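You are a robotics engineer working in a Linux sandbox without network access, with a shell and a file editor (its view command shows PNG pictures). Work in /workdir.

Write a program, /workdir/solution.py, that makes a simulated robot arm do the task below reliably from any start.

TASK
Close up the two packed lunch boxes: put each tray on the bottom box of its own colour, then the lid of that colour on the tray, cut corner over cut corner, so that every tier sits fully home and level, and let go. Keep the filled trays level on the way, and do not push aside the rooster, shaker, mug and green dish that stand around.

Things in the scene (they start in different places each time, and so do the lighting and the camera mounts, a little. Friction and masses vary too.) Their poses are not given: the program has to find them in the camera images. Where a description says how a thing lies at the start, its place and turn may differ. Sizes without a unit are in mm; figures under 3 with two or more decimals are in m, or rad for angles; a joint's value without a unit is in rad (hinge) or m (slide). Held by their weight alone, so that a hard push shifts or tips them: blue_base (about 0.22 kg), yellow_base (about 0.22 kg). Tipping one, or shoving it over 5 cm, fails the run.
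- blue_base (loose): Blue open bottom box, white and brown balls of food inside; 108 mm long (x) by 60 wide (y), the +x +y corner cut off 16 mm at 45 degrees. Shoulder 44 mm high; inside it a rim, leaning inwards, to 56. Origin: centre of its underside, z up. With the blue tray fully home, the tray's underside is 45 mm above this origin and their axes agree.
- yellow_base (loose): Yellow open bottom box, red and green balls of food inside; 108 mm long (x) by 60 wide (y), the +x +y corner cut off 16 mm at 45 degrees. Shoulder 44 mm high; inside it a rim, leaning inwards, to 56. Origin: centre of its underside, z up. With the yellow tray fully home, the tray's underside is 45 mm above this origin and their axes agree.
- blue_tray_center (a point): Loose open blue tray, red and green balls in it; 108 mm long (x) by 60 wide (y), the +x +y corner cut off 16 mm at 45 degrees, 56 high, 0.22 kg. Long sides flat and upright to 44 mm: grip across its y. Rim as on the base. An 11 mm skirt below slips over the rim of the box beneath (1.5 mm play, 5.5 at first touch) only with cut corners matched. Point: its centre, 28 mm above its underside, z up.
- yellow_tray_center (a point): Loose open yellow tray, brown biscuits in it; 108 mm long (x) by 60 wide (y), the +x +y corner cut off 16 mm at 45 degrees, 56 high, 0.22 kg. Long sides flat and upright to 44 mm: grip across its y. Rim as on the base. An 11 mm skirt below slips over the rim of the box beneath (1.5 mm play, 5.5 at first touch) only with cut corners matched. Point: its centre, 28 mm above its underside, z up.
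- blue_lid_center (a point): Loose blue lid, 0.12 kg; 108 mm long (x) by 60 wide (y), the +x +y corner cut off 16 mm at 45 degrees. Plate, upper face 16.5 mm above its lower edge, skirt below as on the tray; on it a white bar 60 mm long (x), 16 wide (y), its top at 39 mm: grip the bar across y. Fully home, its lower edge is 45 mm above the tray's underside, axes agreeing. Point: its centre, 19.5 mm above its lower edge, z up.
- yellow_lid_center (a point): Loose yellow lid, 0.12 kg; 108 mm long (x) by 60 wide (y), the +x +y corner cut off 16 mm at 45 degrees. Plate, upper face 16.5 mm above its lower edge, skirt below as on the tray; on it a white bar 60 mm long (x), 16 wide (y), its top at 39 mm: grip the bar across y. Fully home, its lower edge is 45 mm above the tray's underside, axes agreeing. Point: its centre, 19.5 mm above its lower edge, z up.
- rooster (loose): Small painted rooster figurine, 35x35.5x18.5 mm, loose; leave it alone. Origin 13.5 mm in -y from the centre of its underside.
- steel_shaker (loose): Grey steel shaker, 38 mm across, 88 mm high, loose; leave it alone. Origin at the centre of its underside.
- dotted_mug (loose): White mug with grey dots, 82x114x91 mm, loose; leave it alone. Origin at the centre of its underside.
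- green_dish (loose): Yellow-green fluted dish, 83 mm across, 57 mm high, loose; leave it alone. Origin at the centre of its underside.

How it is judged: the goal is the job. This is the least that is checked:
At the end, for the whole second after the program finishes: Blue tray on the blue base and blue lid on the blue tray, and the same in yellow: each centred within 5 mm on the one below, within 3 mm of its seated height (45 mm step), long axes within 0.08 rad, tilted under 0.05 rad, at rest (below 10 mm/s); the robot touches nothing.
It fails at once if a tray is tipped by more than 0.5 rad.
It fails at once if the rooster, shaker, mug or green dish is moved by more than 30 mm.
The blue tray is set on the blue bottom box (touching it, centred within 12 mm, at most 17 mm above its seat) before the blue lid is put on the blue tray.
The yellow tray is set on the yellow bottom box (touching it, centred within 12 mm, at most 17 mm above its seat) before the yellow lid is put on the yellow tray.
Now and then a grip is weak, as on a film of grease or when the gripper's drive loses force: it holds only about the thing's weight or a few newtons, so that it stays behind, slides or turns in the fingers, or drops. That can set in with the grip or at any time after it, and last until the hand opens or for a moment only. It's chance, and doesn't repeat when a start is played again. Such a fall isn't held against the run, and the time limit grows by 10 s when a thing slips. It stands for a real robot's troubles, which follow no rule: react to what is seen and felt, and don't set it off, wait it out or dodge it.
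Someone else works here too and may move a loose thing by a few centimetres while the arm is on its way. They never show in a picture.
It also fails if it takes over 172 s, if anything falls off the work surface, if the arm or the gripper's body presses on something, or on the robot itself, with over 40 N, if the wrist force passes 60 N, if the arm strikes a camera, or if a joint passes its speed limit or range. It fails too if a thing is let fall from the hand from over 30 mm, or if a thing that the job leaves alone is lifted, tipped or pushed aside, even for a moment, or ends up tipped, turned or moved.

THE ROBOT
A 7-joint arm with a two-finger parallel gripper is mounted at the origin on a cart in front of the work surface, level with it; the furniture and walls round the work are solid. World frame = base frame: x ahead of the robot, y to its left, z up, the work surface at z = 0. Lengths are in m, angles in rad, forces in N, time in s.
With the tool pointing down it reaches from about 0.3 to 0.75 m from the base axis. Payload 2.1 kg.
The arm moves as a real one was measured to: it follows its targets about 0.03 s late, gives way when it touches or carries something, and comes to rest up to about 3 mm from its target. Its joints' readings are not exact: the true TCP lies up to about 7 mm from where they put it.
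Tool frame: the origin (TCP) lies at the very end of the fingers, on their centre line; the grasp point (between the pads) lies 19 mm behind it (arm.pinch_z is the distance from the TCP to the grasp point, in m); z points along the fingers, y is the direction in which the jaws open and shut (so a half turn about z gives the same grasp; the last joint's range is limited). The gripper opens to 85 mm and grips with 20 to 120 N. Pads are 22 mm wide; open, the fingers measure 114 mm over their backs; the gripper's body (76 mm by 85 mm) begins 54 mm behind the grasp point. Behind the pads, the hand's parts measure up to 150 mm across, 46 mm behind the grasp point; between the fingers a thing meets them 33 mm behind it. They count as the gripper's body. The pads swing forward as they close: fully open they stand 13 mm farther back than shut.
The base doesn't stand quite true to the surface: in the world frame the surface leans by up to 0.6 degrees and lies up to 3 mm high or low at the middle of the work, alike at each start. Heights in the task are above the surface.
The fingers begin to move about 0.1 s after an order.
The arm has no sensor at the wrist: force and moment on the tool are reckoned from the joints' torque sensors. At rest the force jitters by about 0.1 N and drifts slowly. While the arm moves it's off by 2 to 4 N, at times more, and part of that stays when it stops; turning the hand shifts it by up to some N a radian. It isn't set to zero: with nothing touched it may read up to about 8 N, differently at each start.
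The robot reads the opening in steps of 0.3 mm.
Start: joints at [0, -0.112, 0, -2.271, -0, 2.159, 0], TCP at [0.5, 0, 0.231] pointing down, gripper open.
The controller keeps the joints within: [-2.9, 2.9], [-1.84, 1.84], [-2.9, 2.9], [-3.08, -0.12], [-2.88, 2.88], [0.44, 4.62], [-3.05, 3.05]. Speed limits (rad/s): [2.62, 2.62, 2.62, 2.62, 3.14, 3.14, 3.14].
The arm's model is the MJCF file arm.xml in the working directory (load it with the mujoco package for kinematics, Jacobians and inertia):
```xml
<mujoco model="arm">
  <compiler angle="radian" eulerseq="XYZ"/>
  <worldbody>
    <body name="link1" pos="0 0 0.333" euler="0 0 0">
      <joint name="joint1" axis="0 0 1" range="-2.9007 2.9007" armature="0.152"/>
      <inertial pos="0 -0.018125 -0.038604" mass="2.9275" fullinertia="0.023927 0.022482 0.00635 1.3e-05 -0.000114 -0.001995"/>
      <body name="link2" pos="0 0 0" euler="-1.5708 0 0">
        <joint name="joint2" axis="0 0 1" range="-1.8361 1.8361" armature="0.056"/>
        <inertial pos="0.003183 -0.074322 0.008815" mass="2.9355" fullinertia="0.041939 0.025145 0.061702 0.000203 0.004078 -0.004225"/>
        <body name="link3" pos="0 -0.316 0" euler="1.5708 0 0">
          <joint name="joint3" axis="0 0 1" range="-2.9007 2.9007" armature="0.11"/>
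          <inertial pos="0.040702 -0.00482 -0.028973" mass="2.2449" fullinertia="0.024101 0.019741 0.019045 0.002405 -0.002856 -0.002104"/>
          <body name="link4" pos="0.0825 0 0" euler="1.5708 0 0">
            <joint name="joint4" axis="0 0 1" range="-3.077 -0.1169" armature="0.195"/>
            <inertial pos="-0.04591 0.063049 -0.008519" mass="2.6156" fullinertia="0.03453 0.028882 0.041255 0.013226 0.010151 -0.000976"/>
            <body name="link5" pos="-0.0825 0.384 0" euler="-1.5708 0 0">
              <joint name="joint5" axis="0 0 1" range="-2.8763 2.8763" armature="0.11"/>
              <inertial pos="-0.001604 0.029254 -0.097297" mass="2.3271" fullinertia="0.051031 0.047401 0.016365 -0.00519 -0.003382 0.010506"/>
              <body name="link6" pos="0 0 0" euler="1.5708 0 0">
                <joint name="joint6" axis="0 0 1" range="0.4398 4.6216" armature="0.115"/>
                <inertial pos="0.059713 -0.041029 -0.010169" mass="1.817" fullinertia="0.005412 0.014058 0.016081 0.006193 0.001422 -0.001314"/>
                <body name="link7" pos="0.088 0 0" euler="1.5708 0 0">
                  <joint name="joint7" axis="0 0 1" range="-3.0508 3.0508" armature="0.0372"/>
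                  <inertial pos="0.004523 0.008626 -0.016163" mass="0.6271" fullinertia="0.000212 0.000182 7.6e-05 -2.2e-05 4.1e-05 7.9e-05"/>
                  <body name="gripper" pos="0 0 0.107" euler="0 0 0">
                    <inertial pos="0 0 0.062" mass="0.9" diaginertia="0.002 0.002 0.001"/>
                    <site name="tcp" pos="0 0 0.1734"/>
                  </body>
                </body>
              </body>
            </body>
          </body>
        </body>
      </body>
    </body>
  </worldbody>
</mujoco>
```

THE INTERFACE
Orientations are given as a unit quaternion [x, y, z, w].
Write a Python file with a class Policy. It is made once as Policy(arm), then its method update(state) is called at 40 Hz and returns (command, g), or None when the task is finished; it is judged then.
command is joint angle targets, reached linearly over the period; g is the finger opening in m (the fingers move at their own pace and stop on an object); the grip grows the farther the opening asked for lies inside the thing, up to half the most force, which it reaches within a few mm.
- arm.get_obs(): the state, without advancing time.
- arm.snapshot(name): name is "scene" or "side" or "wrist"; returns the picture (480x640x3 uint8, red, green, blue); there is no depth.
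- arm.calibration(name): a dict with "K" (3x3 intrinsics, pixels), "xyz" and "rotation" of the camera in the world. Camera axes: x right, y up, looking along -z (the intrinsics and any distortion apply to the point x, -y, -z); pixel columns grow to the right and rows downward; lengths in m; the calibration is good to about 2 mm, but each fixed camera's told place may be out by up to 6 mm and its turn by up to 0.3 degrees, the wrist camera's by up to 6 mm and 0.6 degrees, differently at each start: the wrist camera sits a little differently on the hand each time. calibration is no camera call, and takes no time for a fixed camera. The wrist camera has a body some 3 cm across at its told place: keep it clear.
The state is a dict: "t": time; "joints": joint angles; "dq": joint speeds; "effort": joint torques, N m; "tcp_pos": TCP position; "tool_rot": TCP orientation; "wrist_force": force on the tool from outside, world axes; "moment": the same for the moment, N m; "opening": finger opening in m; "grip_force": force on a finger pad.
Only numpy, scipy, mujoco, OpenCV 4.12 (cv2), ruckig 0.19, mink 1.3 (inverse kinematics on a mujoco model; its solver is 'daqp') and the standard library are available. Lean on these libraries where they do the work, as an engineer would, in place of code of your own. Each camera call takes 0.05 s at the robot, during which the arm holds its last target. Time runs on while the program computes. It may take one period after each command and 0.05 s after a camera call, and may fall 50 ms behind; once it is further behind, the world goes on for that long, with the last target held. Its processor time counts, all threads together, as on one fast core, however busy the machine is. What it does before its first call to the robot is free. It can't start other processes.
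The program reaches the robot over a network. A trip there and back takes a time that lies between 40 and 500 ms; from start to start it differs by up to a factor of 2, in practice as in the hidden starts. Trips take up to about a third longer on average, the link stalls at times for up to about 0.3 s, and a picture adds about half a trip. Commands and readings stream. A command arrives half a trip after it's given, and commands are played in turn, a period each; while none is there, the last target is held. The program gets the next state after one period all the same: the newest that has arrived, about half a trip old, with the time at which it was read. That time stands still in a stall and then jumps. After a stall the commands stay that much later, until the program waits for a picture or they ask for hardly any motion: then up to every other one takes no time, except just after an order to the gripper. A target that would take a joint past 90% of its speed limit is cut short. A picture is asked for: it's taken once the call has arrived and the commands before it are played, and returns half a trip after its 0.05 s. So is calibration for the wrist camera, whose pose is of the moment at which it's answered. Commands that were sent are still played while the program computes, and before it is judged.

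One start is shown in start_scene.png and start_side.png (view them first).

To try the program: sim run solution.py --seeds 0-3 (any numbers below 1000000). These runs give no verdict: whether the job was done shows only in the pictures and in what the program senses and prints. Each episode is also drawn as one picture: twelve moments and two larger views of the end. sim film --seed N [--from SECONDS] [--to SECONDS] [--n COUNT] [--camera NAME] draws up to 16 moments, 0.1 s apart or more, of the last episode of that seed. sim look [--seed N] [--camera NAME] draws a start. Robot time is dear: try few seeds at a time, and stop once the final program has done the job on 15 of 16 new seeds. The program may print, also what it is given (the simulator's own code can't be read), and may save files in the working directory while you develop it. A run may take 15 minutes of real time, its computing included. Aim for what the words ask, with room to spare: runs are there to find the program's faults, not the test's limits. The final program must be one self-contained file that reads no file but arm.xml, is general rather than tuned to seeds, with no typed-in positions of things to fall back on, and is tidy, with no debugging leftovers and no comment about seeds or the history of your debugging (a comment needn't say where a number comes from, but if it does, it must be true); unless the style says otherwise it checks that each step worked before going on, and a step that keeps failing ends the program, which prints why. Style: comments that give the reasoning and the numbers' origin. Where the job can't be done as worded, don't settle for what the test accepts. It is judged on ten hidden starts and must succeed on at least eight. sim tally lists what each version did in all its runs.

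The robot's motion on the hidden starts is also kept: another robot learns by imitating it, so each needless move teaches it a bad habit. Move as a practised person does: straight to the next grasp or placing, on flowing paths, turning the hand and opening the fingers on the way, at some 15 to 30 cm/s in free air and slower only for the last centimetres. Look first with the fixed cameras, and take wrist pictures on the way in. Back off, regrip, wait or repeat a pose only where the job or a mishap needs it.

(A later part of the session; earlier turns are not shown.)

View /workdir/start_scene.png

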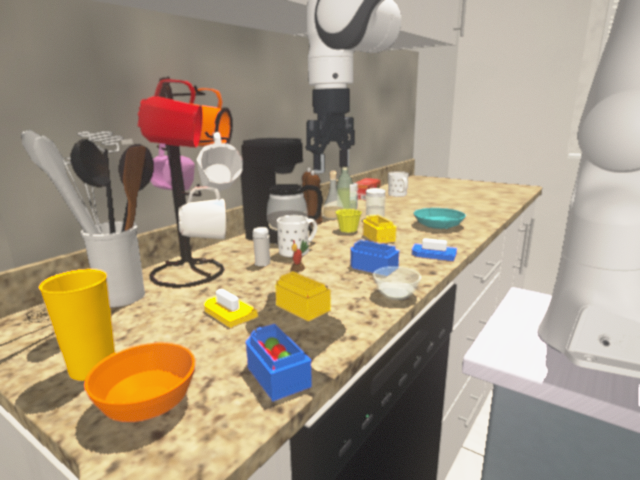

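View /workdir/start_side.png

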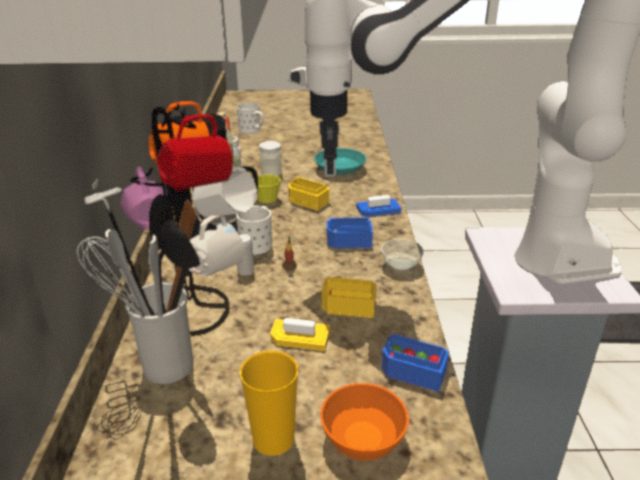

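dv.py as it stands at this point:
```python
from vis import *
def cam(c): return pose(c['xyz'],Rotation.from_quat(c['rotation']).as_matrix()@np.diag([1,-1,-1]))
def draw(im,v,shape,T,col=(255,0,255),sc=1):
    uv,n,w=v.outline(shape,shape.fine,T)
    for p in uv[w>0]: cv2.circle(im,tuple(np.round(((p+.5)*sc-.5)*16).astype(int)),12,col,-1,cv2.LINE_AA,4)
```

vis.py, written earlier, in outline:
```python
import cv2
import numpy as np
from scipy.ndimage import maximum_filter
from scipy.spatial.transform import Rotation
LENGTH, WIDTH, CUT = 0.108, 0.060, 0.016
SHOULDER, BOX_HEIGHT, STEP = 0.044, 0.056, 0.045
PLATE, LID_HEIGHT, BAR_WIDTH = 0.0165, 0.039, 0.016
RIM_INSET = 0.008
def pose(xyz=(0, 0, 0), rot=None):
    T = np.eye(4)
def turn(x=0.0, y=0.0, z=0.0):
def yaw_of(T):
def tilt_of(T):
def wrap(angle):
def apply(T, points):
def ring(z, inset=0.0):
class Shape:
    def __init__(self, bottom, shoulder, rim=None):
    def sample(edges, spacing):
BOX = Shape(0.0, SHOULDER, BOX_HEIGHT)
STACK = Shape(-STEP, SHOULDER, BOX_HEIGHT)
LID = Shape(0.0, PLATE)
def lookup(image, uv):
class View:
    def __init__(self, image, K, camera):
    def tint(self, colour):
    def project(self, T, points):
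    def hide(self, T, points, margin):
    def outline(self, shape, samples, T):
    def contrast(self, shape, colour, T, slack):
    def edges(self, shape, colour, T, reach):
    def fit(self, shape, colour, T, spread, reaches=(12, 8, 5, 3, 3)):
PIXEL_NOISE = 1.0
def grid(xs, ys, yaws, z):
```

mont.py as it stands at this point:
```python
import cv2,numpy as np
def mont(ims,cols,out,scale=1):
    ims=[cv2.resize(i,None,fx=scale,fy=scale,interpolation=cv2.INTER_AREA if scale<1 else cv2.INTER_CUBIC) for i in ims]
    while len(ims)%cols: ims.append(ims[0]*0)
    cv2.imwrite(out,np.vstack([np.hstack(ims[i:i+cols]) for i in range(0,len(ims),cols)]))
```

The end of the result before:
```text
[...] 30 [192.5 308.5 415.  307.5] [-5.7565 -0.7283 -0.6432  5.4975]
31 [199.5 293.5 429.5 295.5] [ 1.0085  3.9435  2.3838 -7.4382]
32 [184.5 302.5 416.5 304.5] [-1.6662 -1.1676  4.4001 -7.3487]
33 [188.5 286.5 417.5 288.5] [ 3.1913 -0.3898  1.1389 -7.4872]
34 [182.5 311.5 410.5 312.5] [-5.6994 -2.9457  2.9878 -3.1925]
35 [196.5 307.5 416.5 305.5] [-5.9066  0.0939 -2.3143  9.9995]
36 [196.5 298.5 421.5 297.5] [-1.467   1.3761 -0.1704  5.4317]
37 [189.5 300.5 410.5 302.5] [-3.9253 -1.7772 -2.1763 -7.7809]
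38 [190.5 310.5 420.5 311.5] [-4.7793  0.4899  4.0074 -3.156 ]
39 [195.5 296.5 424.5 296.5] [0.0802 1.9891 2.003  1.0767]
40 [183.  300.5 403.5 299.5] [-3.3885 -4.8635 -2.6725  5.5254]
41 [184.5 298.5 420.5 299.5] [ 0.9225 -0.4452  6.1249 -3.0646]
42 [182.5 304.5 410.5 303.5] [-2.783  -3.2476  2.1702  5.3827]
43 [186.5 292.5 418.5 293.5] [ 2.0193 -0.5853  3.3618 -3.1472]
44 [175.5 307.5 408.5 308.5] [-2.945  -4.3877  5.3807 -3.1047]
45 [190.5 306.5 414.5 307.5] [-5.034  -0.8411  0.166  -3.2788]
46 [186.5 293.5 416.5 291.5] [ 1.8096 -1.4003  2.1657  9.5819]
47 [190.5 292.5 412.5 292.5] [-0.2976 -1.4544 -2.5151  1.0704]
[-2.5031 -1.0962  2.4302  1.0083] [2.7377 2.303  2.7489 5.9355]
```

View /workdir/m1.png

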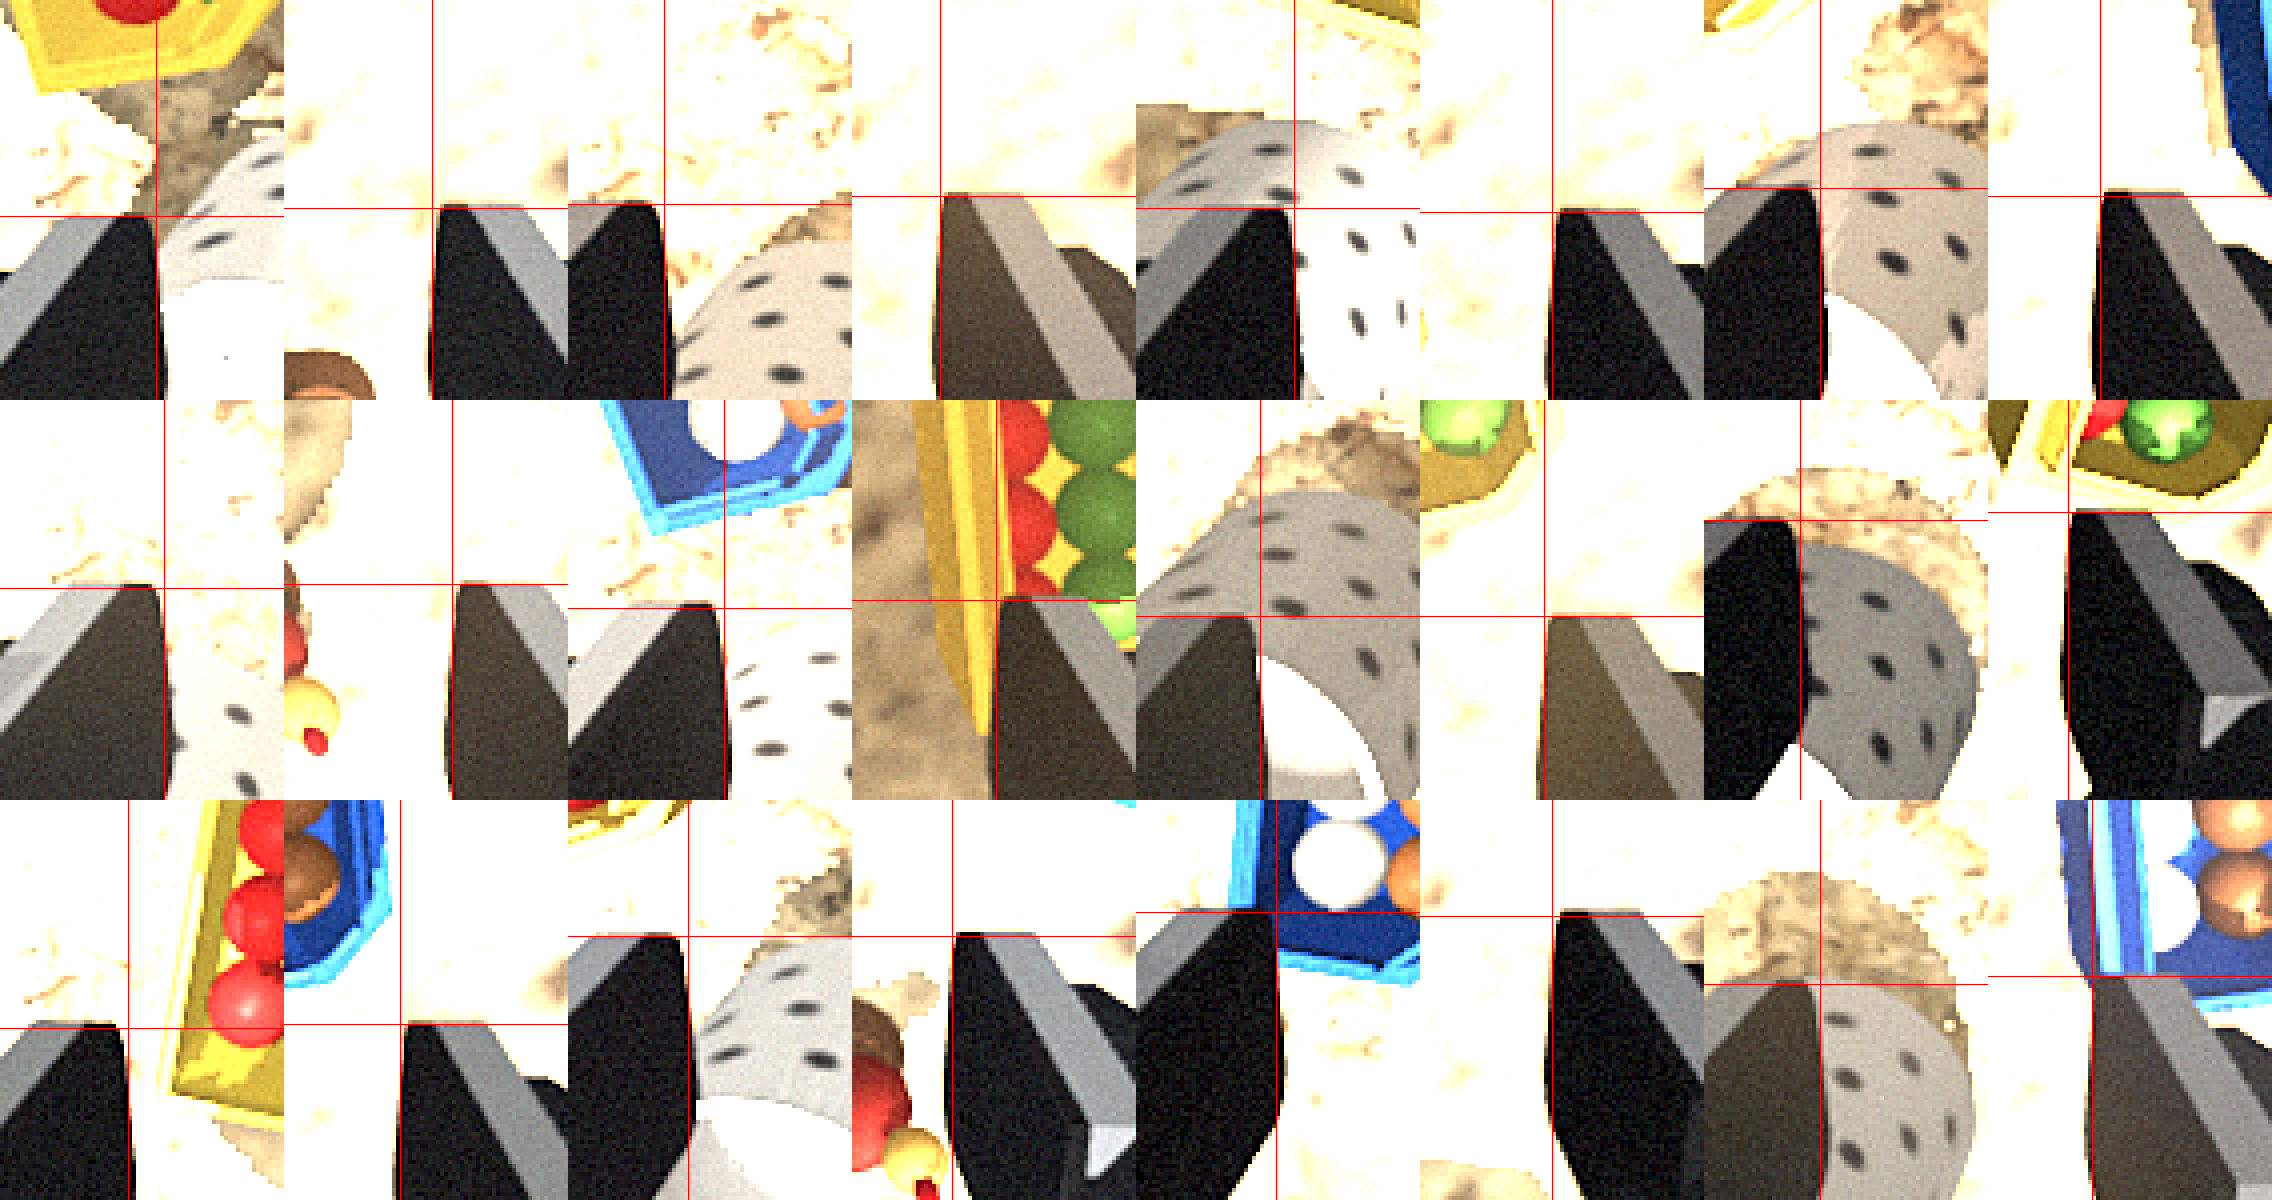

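```bash
cd /workdir; cat > t6.py <<'E'
from dv import *
import vis,pickle,glob,time
from mont import mont
np.set_printoptions(precision=3,suppress=True,linewidth=200)
ims=[]
for f in sorted(glob.glob('data/p*')):
    d=pickle.load(open(f,'rb'))
    V=[View(d[n][0],d[n][1]['K'],cam(d[n][1])) for n in ('scene','side','wrist')]
    I=[cv2.resize(d[n][0][...,::-1],None,fx=2,fy=2) for n in ('scene','side','wrist')]
    G=grid(np.arange(.3,.72,.008),np.arange(-.48,.48,.008),np.arange(-6,6)*np.pi/12,0)
    for col in ('blue','yellow'):
        for nm,S in (('box',BOX),('lid',LID)):
            t0=time.process_time()
            sc=[]
            for v in V:
                near=cv2.dilate(v.tint(col),np.ones((15,15)))
                m=lookup(near,v.project(G[:,:,0],S.centre)[...,0,:])>.5
                s=np.zeros(G.shape[:3]); s[m]=v.contrast(S,col,G[m].reshape(-1,4,4),.005).reshape(-1,12); sc.append(s)
            mx=[maximum_filter(s,(3,3,1)) for s in sc]; tot=sum(mx)+.2*sum(sc)
            print(col,nm,time.process_time()-t0)
            for k in range(4):
                i=np.unravel_index(tot.argmax(),tot.shape); T=G[i]; print('  ',T[:2,3],round(yaw_of(T),2),np.array([m[i] for m in mx]))
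                tot[np.hypot(G[...,0,3]-T[0,3],G[...,1,3]-T[1,3])<.06]=0
                if k<(2 if nm=='box' else 1):
                    for v,im in zip(V,I): draw(im,v,S,T,sc=2)
    ims+=I
mont(ims,3,'m1.png',.55)
E
python t6.py
```

View /workdir/m1.png

```text
blue box 0.12868548599999996
   [ 0.468 -0.12 ] 0.26 [0.7   0.992 0.973]
   [0.564 0.288] 0.0 [0.894 0.782 0.614]
   [0.332 0.312] -0.52 [0.544 0.473 0.   ]
   [ 0.444 -0.064] -1.57 [0.457 0.138 0.   ]
blue lid 0.09785997400000013
   [0.564 0.288] 0.0 [0.65  0.61  0.431]
   [ 0.468 -0.12 ] 0.26 [0.569 0.575 0.498]
   [0.332 0.312] -0.52 [0.807 0.644 0.   ]
   [ 0.476 -0.184] 0.26 [0.236 0.577 0.185]
yellow box 0.28471960800000007
   [0.476 0.104] 0.0 [0.93  0.903 0.911]
   [ 0.548 -0.264] 0.26 [0.42  0.907 0.716]
   [ 0.356 -0.312] 0.79 [0.444 0.471 0.   ]
   [ 0.668 -0.36 ] -1.31 [0.454 0.354 0.   ]
yellow lid 0.20877627600000004
   [0.476 0.104] 0.0 [0.548 0.566 0.447]
   [ 0.356 -0.312] 0.79 [0.728 0.731 0.   ]
   [ 0.548 -0.256] 0.26 [0.122 0.541 0.448]
   [ 0.588 -0.328] -1.57 [0.467 0.423 0.148]
blue box 0.1173272540000001
   [0.46  0.152] -0.26 [0.661 0.802 0.71 ]
   [0.396 0.28 ] 0.0 [0.749 0.869 0.346]
   [ 0.348 -0.32 ] 0.26 [0.484 0.422 0.   ]
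   [0.412 0.192] -1.05 [0.22  0.288 0.218]
blue lid 0.09448425800000004
   [0.388 0.28 ] 0.26 [0.629 0.578 0.453]
   [ 0.356 -0.32 ] 0.52 [0.764 0.761 0.   ]
   [0.46  0.152] -0.26 [0.304 0.53  0.429]
   [ 0.308 -0.28 ] -1.05 [0.355 0.276 0.   ]
yellow box 0.24204112899999997
   [ 0.492 -0.112] 0.26 [0.927 0.876 0.696]
   [0.548 0.328] -0.52 [0.994 0.762 0.   ]
   [ 0.5   -0.288] 0.0 [0.385 0.451 0.247]
   [ 0.676 -0.344] -1.57 [0.491 0.424 0.   ]
yellow lid 0.19598420699999997
   [ 0.5   -0.288] 0.26 [0.582 0.772 0.172]
   [ 0.5   -0.112] 0.26 [0.476 0.51  0.45 ]
   [0.556 0.336] -0.52 [0.596 0.34  0.389]
   [ 0.684 -0.344] -1.05 [0.641 0.253 0.   ]
```

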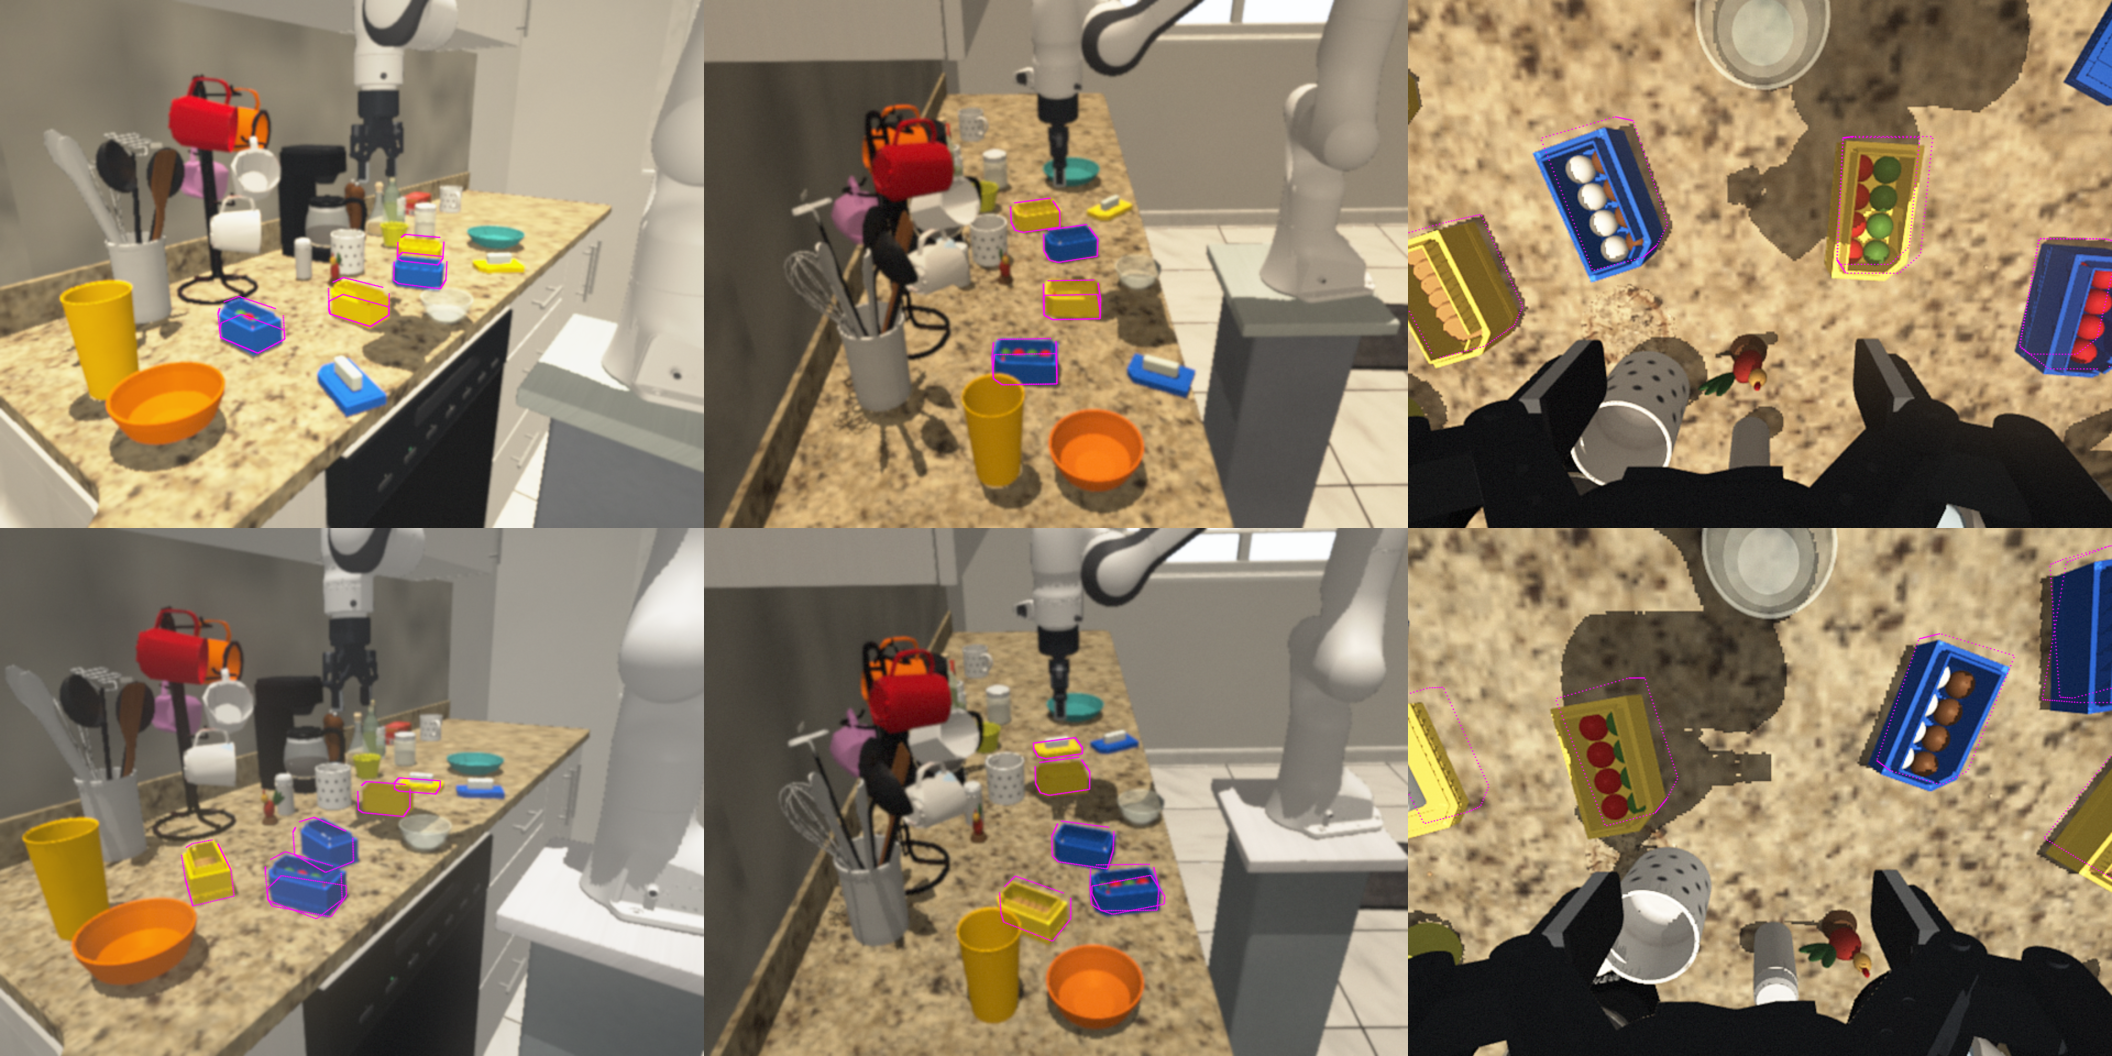

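```bash
cd /workdir; cat > ctl.py <<'E'

import mink, mujoco
from ruckig import InputParameter, Ruckig, Trajectory

DT = 0.025
FLIP = pose(rot=np.diag([1.0, -1.0, -1.0]))
HALF_TURN = pose(rot=turn(z=np.pi))

class Failure(Exception):
    pass

class Mishap(Exception):
    pass

def to_pose(v):
    return pose(v[:3], Rotation.from_euler("ZYX", v[3:]).as_matrix())

def to_vector(T, yaw_near):
    angles = Rotation.from_matrix(T[:3, :3]).as_euler("ZYX")
    angles[0] = yaw_near + wrap(angles[0] - yaw_near)
    return np.r_[T[:3, 3], angles]

def hand_pose(state):
    return pose(state["tcp_pos"], Rotation.from_quat(state["tool_rot"]).as_matrix()) @ FLIP

def camera_pose(cal):
    return pose(cal["xyz"], Rotation.from_quat(cal["rotation"]).as_matrix()) @ FLIP

class Kinematics:
    def __init__(self):
        model = mujoco.MjModel.from_xml_path("arm.xml")
        self.config = mink.Configuration(model)
        self.reach = mink.FrameTask("tcp", "site", position_cost=1.0, orientation_cost=0.5)
        self.posture = mink.PostureTask(model, cost=[0, 0, 0.02, 0, 0, 0, 0])
        self.posture.set_target(np.zeros(7))
        self.limits = [mink.ConfigurationLimit(model, min_distance_from_limits=0.03)]

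    def solve(self, hand, q):
        self.config.update(q)
        self.reach.set_target(mink.SE3.from_matrix(hand @ FLIP))
        for _ in range(2):
            v = mink.solve_ik(self.config, [self.reach, self.posture], DT, "daqp", 1e-6, limits=self.limits)
            self.config.integrate_inplace(v, DT)
        return self.config.q

def profile(length, speed, v0=0.0, v1=0.0):
    inp, out = InputParameter(1), Trajectory(1)
    inp.current_position, inp.current_velocity = [0.0], [v0]
    inp.target_position, inp.target_velocity = [length], [v1]
    inp.max_velocity, inp.max_acceleration, inp.max_jerk = [speed], [0.9], [6.0]
    Ruckig(1).calculate(inp, out)
    n = max(1, int(np.ceil(out.duration / DT)))
    return np.array([out.at_time(out.duration * (i + 1) / n)[0][0] for i in range(n)])

def plan(start, legs):
    path, begin, at = np.array([start]), 0, start
    for target, speed, overlap in legs:
        delta = target - at
        length = max(np.linalg.norm(delta[:3]), 0.2 * np.linalg.norm(delta[3:]))
        if length < 1e-4:
            continue
        s = profile(length, speed)
        n = max(len(path), begin + len(s))
        path = np.pad(path, ((0, n - len(path)), (0, 0)), "edge")
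        path[begin:] += np.pad(s, (0, n - begin - len(s)), "edge")[:, None] / length * delta
        begin += int(np.argmax(length - s <= overlap + 1e-9)) + 1
        at = target
    return path

class Thing:
    def __init__(self, colour, kind, T):
        self.colour, self.kind, self.pose = colour, kind, T
        self.name = f"{colour} {kind}"
        lid = kind == "lid"
        self.shape = LID if lid else BOX
        self.top = LID_HEIGHT if lid else BOX_HEIGHT
        self.width = BAR_WIDTH if lid else WIDTH
        self.grip_z = 0.021 if lid else 0.012
        self.gap = 0.050 if lid else 0.085

def red_share(view, T):
    pts = np.array([[x, y, 0.05] for x in np.linspace(-.04, .04, 21) for y in np.linspace(-.018, .018, 9)])
    uv = view.project(T, pts)
    r, g, b = lookup(view.rgb, uv).T
    return np.mean((r > 2.4 * g) & (r > 2.4 * b) & (r > 60) & (lookup(view.clear, uv) > .5))

AREA = grid(np.arange(.3, .72, .01), np.arange(-.45, .451, .01), np.arange(-6, 6) * np.pi / 12, 0)

def candidates(views, shape, colour):
    total = np.zeros(AREA.shape[:3])
    for view in views:
        near = cv2.dilate(view.tint(colour), np.ones((15, 15)))
        m = lookup(near, view.project(AREA[:, :, 0], shape.centre)[..., 0, :]) > 0.5
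        s = np.zeros_like(total)
        s[m] = view.contrast(shape, colour, AREA[m].reshape(-1, 4, 4), 0.005).reshape(-1, AREA.shape[2])
        total += 0.8 * maximum_filter(s, (3, 3, 1)) + 0.2 * s
    out = []
    for _ in range(6):
        i = np.unravel_index(total.argmax(), total.shape)
        out.append((total[i], shape, AREA[i]))
        total[np.linalg.norm(AREA[..., :2, 3] - AREA[i][:2, 3], axis=-1) < 0.05] = 0
    return out

def apart(A, B):
    return np.linalg.norm(A[:2, 3] - B[:2, 3])

def locate(view, shape, colour, near, dz=0.006):
    steps = np.arange(-0.056, 0.057, 0.008)
    G = grid(near[0, 3] + steps, near[1, 3] + steps, yaw_of(near) + np.arange(-8, 8) * np.pi / 16, near[2, 3]).reshape(-1, 4, 4)
    T = G[view.contrast(shape, colour, G, 0.005).argmax()]
    fits = [view.fit(shape, colour, S, [.05, .05, dz, .005, .005, .3]) for S in (T, T @ HALF_TURN)]
    print('   locate', [np.round(f[1:], 2) for f in fits])
    return max(fits, key=lambda f: f[1])

class Policy:
    def __init__(self, arm):
        self.arm = arm
        self.kin = Kinematics()
        self.state = arm.get_obs()
        self.q = np.array(self.state["joints"])
        self.goal = to_vector(hand_pose(self.state), 0.0)
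        self.g = 0.085
        self.steps = self.run()

    def update(self, state):
        self.state = state
        try:
            next(self.steps)
        except StopIteration:
            return None
        except Failure as why:
            print("Stopped:", why)
            return None
        return self.q, self.g

    def send(self, v):
        self.goal = v
        self.q = self.kin.solve(to_pose(v), self.q)

    def move(self, *legs):
        for v in plan(self.goal, legs):
            self.send(v)
            yield

    def wait(self, s):
        for _ in range(round(s / DT)):
            yield

    def wrist_view(self):
        image = self.arm.snapshot("wrist")
        self.state = self.arm.get_obs()
        return self.make_view(image)

    def make_view(self, image):
        hand = hand_pose(self.state)
        view = View(image, self.K, hand @ self.mount)
        dark = (cv2.blur(image, (3, 3)).max(2) < 45).astype(np.uint8)
        dark[:270] = 0
        view.clear -= cv2.dilate(cv2.morphologyEx(dark, cv2.MORPH_OPEN, np.ones((7, 7))), np.ones((7, 7)))
        half = self.state["opening"] / 2
        for side in (1, -1):
            view.hide(hand, np.array([[x, side * (half + y), z] for x in (-.012, .012) for y in (0, .014) for z in (0.005, .06)]), 2)
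        return view

    def survey(self):
        views = []
        for name in ("scene", "side"):
            cal = self.arm.calibration(name)
            views.append(View(self.arm.snapshot(name), cal["K"], camera_pose(cal)))
        image = self.arm.snapshot("wrist")
        cal = self.arm.calibration("wrist")
        self.state = self.arm.get_obs()
        self.K = cal["K"]
        self.mount = np.linalg.inv(hand_pose(self.state)) @ camera_pose(cal)
        self.mount = true_mount(image, self.K, self.mount, self.state["opening"])
        wrist = self.make_view(image)
        views.append(wrist)
        self.things = {}
        for colour in ("blue", "yellow"):
            found = {BOX: [], LID: []}
            for score, shape, T in sorted(candidates(views, BOX, colour) + candidates(views, LID, colour), key=lambda c: -c[0]):
                if len(found[shape]) < (2 if shape is BOX else 1) and all(apart(T, S) > 0.06 for S in found[BOX] + found[LID]):
                    found[shape].append(T)
            red = [max(red_share(v, T) for v in views) for T in found[BOX]]
            print(colour, red)
            i = int(np.argmax(red))
            tray, base = (found[BOX][i], found[BOX][1 - i])[::1 if colour == "blue" else -1]
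            base = locate(wrist, BOX, colour, base)[0]
            for kind, T in (("base", base), ("tray", tray), ("lid", found[LID][0])):
                self.things[colour, kind] = Thing(colour, kind, T)
                print(colour, kind, to_vector(T, 0).round(3))

    def run(self):
        self.survey()
        for kind, below in (("tray", "base"), ("lid", "tray")):
            for colour in ("blue", "yellow"):
                yield from self.stack(self.things[colour, kind], self.things[colour, below])
        up = self.goal.copy(); up[2] = 0.19
        yield from self.move((up, .25, 0))
        self.wrist_view()

    def travel(self, target, height, free):
        up, over = self.goal.copy(), target.copy()
        up[2] = max(height, up[2])
        over[2] = max(height, target[2])
        yield from self.move((up, 0.25, max(0, up[2] - free)), (over, 0.3, 0.03), (target, 0.25, 0))

    def stack(self, thing, below):
        h = 0.125 if thing.kind == "tray" else 0.15
        hover = np.r_[thing.pose[:2, 3], 0.10, yaw_of(thing.pose), 0, 0]
        yield from self.travel(hover, h, self.goal[2] + 0.05)
        self.g = thing.gap
        view = self.wrist_view()
        T, q, c = locate(view, thing.shape, thing.colour, thing.pose)
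        print(thing.name, 'at', to_vector(T, 0).round(4), 'moved', apart(T, thing.pose).round(3), 'red', red_share(view, T))
        thing.pose = T
        yaw = self.goal[3] + wrap(2 * (yaw_of(T) - self.goal[3])) / 2
        grasp = np.r_[T[:2, 3], T[2, 3] + thing.grip_z, yaw, 0, 0]
        over = grasp.copy(); over[2] = self.goal[2]
        yield from self.move((over, .2, .01), (grasp, .12, 0))
        self.g = thing.width - 0.012
        yield from self.wait(1.0)
        held = np.linalg.inv(hand_pose(self.state)) @ T
        print('  opening', self.state['opening'], self.state['grip_force'], 'held', to_vector(held, 0).round(4))
        seat = below.pose @ pose([0, 0, STEP])
        target = to_vector(seat @ np.linalg.inv(held), self.goal[3])
        side = np.array([-np.sin(target[3]), np.cos(target[3])])
        stop = target.copy()
        stop[:2] += side * 0.10 * np.sign(side @ (self.goal[:2] - target[:2]))
        stop[2], stop[4:] = h + thing.grip_z, 0
        yield from self.travel(stop, stop[2], self.goal[2] + 0.055)
        view = self.wrist_view()
        hand = hand_pose(self.state)
        H, q, c = view.fit(thing.shape, thing.colour, hand @ held, [.01, .005, .01, .01, .01, .03])
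        held = np.linalg.inv(hand) @ H
        print('  held', to_vector(held, 0).round(4), q, c)
        view.hide(H, thing.shape.corners, 4)
        T, q, c = locate(view, BOX if below.kind == "base" else STACK, thing.colour, below.pose, 0.003)
        print('  below', to_vector(T, 0).round(4), 'was', to_vector(below.pose, 0).round(4))
        below.pose = T
        seat = T @ pose([0, 0, STEP])
        target = to_vector(seat @ np.linalg.inv(held), self.goal[3]); target[4:] = 0
        over, near = target.copy(), target.copy()
        over[2] = self.goal[2]; near[2] += 0.016
        yield from self.move((over, .25, .015), (near, .15, 0))
        yield from self.wait(0.4)
        print('  err', ((to_vector(hand_pose(self.state), self.goal[3]) - self.goal) * 1000).round(1))
        self.wrist_view()
        f0 = self.state["wrist_force"].copy()
        for i in range(60):
            v = self.goal.copy(); v[2] -= 0.02 * DT
            self.send(v)
            yield
            if self.state["wrist_force"][2] - f0[2] > 7: break
        yield from self.wait(0.4)
        print('  seat err', ((to_vector(hand_pose(self.state), self.goal[3]) - target) * 1000).round(1), 'cmd', ((self.goal - target) * 1000).round(1)[2], (self.state["wrist_force"] - f0).round(1))
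        v = self.goal.copy(); v[2] = self.state["tcp_pos"][2]
        yield from self.move((v, .1, 0))
        self.g = thing.width + 0.02
        yield from self.wait(0.6)
        view = self.wrist_view()
        H, q, c = view.fit(thing.shape, thing.colour, seat, [.01, .01, .01, .03, .03, .05])
        print('  after', to_vector(np.linalg.inv(seat) @ H, 0).round(4), q, c)
        thing.pose = seat

def true_mount(image, K, mount, opening):
    view = View(image, K, mount)
    tips = np.array([[x, side * opening / 2, 0.013] for side in (-1, 1) for x in (-0.011, 0.0)])
    seen = []
    for inner, (u, v) in zip((-1, 0), np.round(view.project(np.eye(4), tips[::2])).astype(int)):
        patch = cv2.GaussianBlur(image[v - 35:v + 65, u - 35:u + 36], (3, 3), 0).max(2)
        dark = (patch < np.percentile(patch, 5) + 22).astype(np.uint8)
        _, labels, stats, _ = cv2.connectedComponentsWithStats(cv2.morphologyEx(dark, cv2.MORPH_OPEN, np.ones((5, 5))))
        pad = labels == 1 + stats[1:, cv2.CC_STAT_AREA].argmax()
        top = np.argmax(pad.any(1))
        edge = np.median([np.flatnonzero(row)[inner] for row in pad[top + 12:top + 30]])
        seen += [v - 35 + top - 1.0, u - 35 + edge + (1 if inner else -1)]
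    def misfit(shift):
        uv = view.project(pose(-shift), tips)
        return uv[[0, 1, 2, 3], [1, 0, 1, 0]] - seen
    from scipy.optimize import least_squares
    r = least_squares(misfit, np.zeros(3))
    print('mount', r.x.round(4), r.fun.round(1))
    return pose(r.x) @ mount
E
cat > wrap.py <<'E'

# ---- development logging ----
import pickle as _pk, time as _tm, builtins as _bi, traceback as _tb
_Base = Policy
class _Arm:
    def __init__(s, arm, log): s.a, s.log, s.pinch_z = arm, log, arm.pinch_z
    def get_obs(s):
        o = s.a.get_obs(); s.log['obs'].append(o); return o
    def calibration(s, n):
        c = s.a.calibration(n); s.log['cal'][n] = c; return c
    def snapshot(s, n):
        im = s.a.snapshot(n); s.log['pics'].append((n, im, s.a.get_obs(), len(s.log['steps']))); return im
class Policy(_Base):
    def __init__(s, arm):
        s._log = dict(obs=[], cal={}, pics=[], steps=[], text=[])
        global print
        def print(*a):
            m = f"[{s.state['t']:.1f}] " + ' '.join(str(x) for x in a); s._log['text'].append((len(s._log['steps']), len(s._log['pics']), m)); _bi.print(m)
        np.set_printoptions(suppress=True, linewidth=200)
        super().__init__(_Arm(arm, s._log))
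    def _save(s):
        s._log['mount'] = getattr(s, 'mount', None)
        if not hasattr(s, '_f'): s._f = f'data/r{_tm.time_ns()}.pkl'; _bi.print(s._f)
        _pk.dump(s._log, open(s._f, 'wb'))
    def update(s, st):
        t0 = _tm.process_time()
        try: r = super().update(st)
        except Exception: _tb.print_exc(); _bi.print(_tb.format_exc()); r = None
        s._log['steps'].append((st, s.goal.copy(), s.q.copy(), s.g, _tm.process_time() - t0))
        if r is None: s._save()
        return r
E
cat vis.py ctl.py wrap.py > dev.py; sim run dev.py --seeds 1
```

```text
seed 1: ran (50.64 s, 0.48 s of it while the program computed)
  peaks (forces smoothed over 0.04 s; joint_speed as a share of its limit): {'wrist_N': 18.94, 'joint_speed': 0.44}
  printed:
    [1.1] mount [-0.0044  0.0047 -0.0027] [-0.6  0.   0.6 -0. ]
    [1.1] blue [np.float64(0.0), np.float64(0.3968253968253968)]
    [1.1]    locate [array([1., 1.]), array([0.83, 0.83])]
    [1.1] blue base [ 0.472 -0.12  -0.     0.316 -0.003 -0.002]
    [1.1] blue tray [0.56 0.29 0.   0.   0.   0.  ]
    [1.1] blue lid [ 0.33   0.31   0.    -0.524  0.     0.   ]
    [1.1] yellow [np.float64(0.15343915343915343), np.float64(0.0)]
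    [1.1]    locate [array([0.99, 0.99]), array([0.85, 0.85])]
    [1.1] yellow base [ 0.477  0.1    0.    -0.052 -0.003  0.001]
    [1.1] yellow tray [ 0.55  -0.26   0.     0.262  0.     0.   ]
    [1.1] yellow lid [ 0.36  -0.31   0.     0.785  0.     0.   ]
    [3.6]    locate [array([1., 1.]), array([0.84, 0.84])]
    [3.6] blue tray at [ 0.5667  0.2909  0.0039 -0.078  -0.0046  0.0001] moved 0.007 red 0.5079365079365079
    [5.8]   opening 0.059121999999999994 68.2882833480835 held [ 0.0001  0.0006 -0.0118 -0.     -0.0053  0.0002]
    [8.2]   held [-0.0022 -0.0003 -0.0084  0.0053 -0.0119  0.0106] 0.8622149081806105 0.3853321060109821
    [8.2]    locate [array([1. , 0.6]), array([0.81, 0.47])]
    [8.2]   below [ 0.4731 -0.118   0.0007  0.3148 -0.0025 -0.0005] was [ 0.4723 -0.1196 -0.0001  0.3156 -0.0026 -0.0019]
    [10.0]   err [-0.7 -0.1 -1.8  0.7  2.2  0.5]
    [11.7]   seat err [-0.7 -0.2  4.5  0.2  1.2 -0.2] cmd -2.5 [-4.6  1.  19.5]
    [13.0]   after [ 0.0001  0.0002 -0.0011 -0.0039 -0.0094 -0.0111] 0.7636921773139789 0.505982423243065
    [15.1]    locate [array([1., 1.]), array([0.82, 0.82])]
    [15.1] yellow tray at [ 0.5501 -0.2624  0.0049  0.2969 -0.0002 -0.0017] moved 0.002 red 0.0
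    [17.1]   opening 0.059121999999999994 68.23708176612854 held [ 0.0003  0.0003 -0.0117  0.0018 -0.0005 -0.0003]
    [19.3]   held [-0.0012 -0.0003 -0.0144  0.0028 -0.0062 -0.0047] 0.9827301402733186 0.46403255745090216
    [19.3]    locate [array([1.  , 0.89]), array([0.84, 0.74])]
    [19.3]   below [ 0.4774  0.0985 -0.0001 -0.055  -0.0016  0.0008] was [ 0.4767  0.0996  0.0004 -0.0519 -0.0027  0.0009]
    [21.0]   err [ 0.  -0.8 -2.  -2.4 -0.  -0.4]
    [22.8]   seat err [-0.5 -0.4 -0.8 -1.4  0.8 -0.5] cmd -5.5 [-4.4  0.1 15. ]
    [24.1]   after [-0.0002 -0.0003 -0.0004 -0.0008 -0.0124  0.0016] 0.758425193998506 0.495198675990709
    [26.5]    locate [array([1., 1.]), array([0.84, 0.84])]
    [26.5] blue lid at [ 0.3375  0.3117 -0.0008 -0.4354 -0.0009 -0.0001] moved 0.008 red 0.0
    [28.7]   opening 0.014636999999999999 59.507625102996826 held [-0.0003  0.0005 -0.0208  0.0028 -0.0012 -0.0002]
    [31.2]   held [-0.0005 -0.     -0.0231  0.005  -0.0064 -0.0005] 0.7852501188075255 0.524713947508263
    [31.2]    locate [array([0.97, 0.76]), array([0.68, 0.5 ])]
    [31.2]   below [ 0.4732 -0.1153  0.0457  0.3015  0.0058 -0.0008] was [ 0.473  -0.118   0.0457  0.3148 -0.0025 -0.0005]
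    [32.8]   err [ 0.3 -0.6 -1.3  1.1 -0.1 -2.8]
    [34.9]   seat err [-0.1 -0.6 -3.5  0.8  0.1 -2.6] cmd -11.0 [-4.5  0.2 18. ]
    [36.1]   after [ 0.0002 -0.001  -0.0031  0.0011 -0.0201 -0.0102] 0.6940089981669473 0.4377792599727203
    [38.6]    locate [array([1.  , 0.91]), array([0.82, 0.74])]
    [38.6] yellow lid at [ 0.3653 -0.3267  0.0007  0.7527  0.0009 -0.0016] moved 0.018 red 0.0
    [40.8]   opening 0.014636999999999999 59.53533053398132 held [ 0.0006  0.0006 -0.0209 -0.0009 -0.0002  0.0011]
    [43.3]   held [-0.0005 -0.0003 -0.0229  0.0066 -0.0039 -0.0003] 1.0 0.6686434876965219
    [43.3]    locate [array([1., 1.]), array([0.87, 0.87])]
    [43.3]   below [ 0.4776  0.0973  0.0435 -0.0532 -0.0005  0.0125] was [ 0.4773  0.0984  0.0449 -0.055  -0.0016  0.0008]
    [44.9]   err [-0.1 -0.3 -1.1 -3.  -0.1  1.2]
    [46.8]   seat err [-0.2  0.1 -1.3 -2.1 -0.3  1.2] cmd -7.5 [-5.8 -0.3 16.6]
    [48.1]   after [ 0.0004  0.0002 -0.0009 -0.0026 -0.017   0.0018] 0.6716448280275684 0.405786205700652
    data/r1799215453523385440.pkl
seed 1 drawn, picture: /workdir/pics/film_3_1.png
1 run
```

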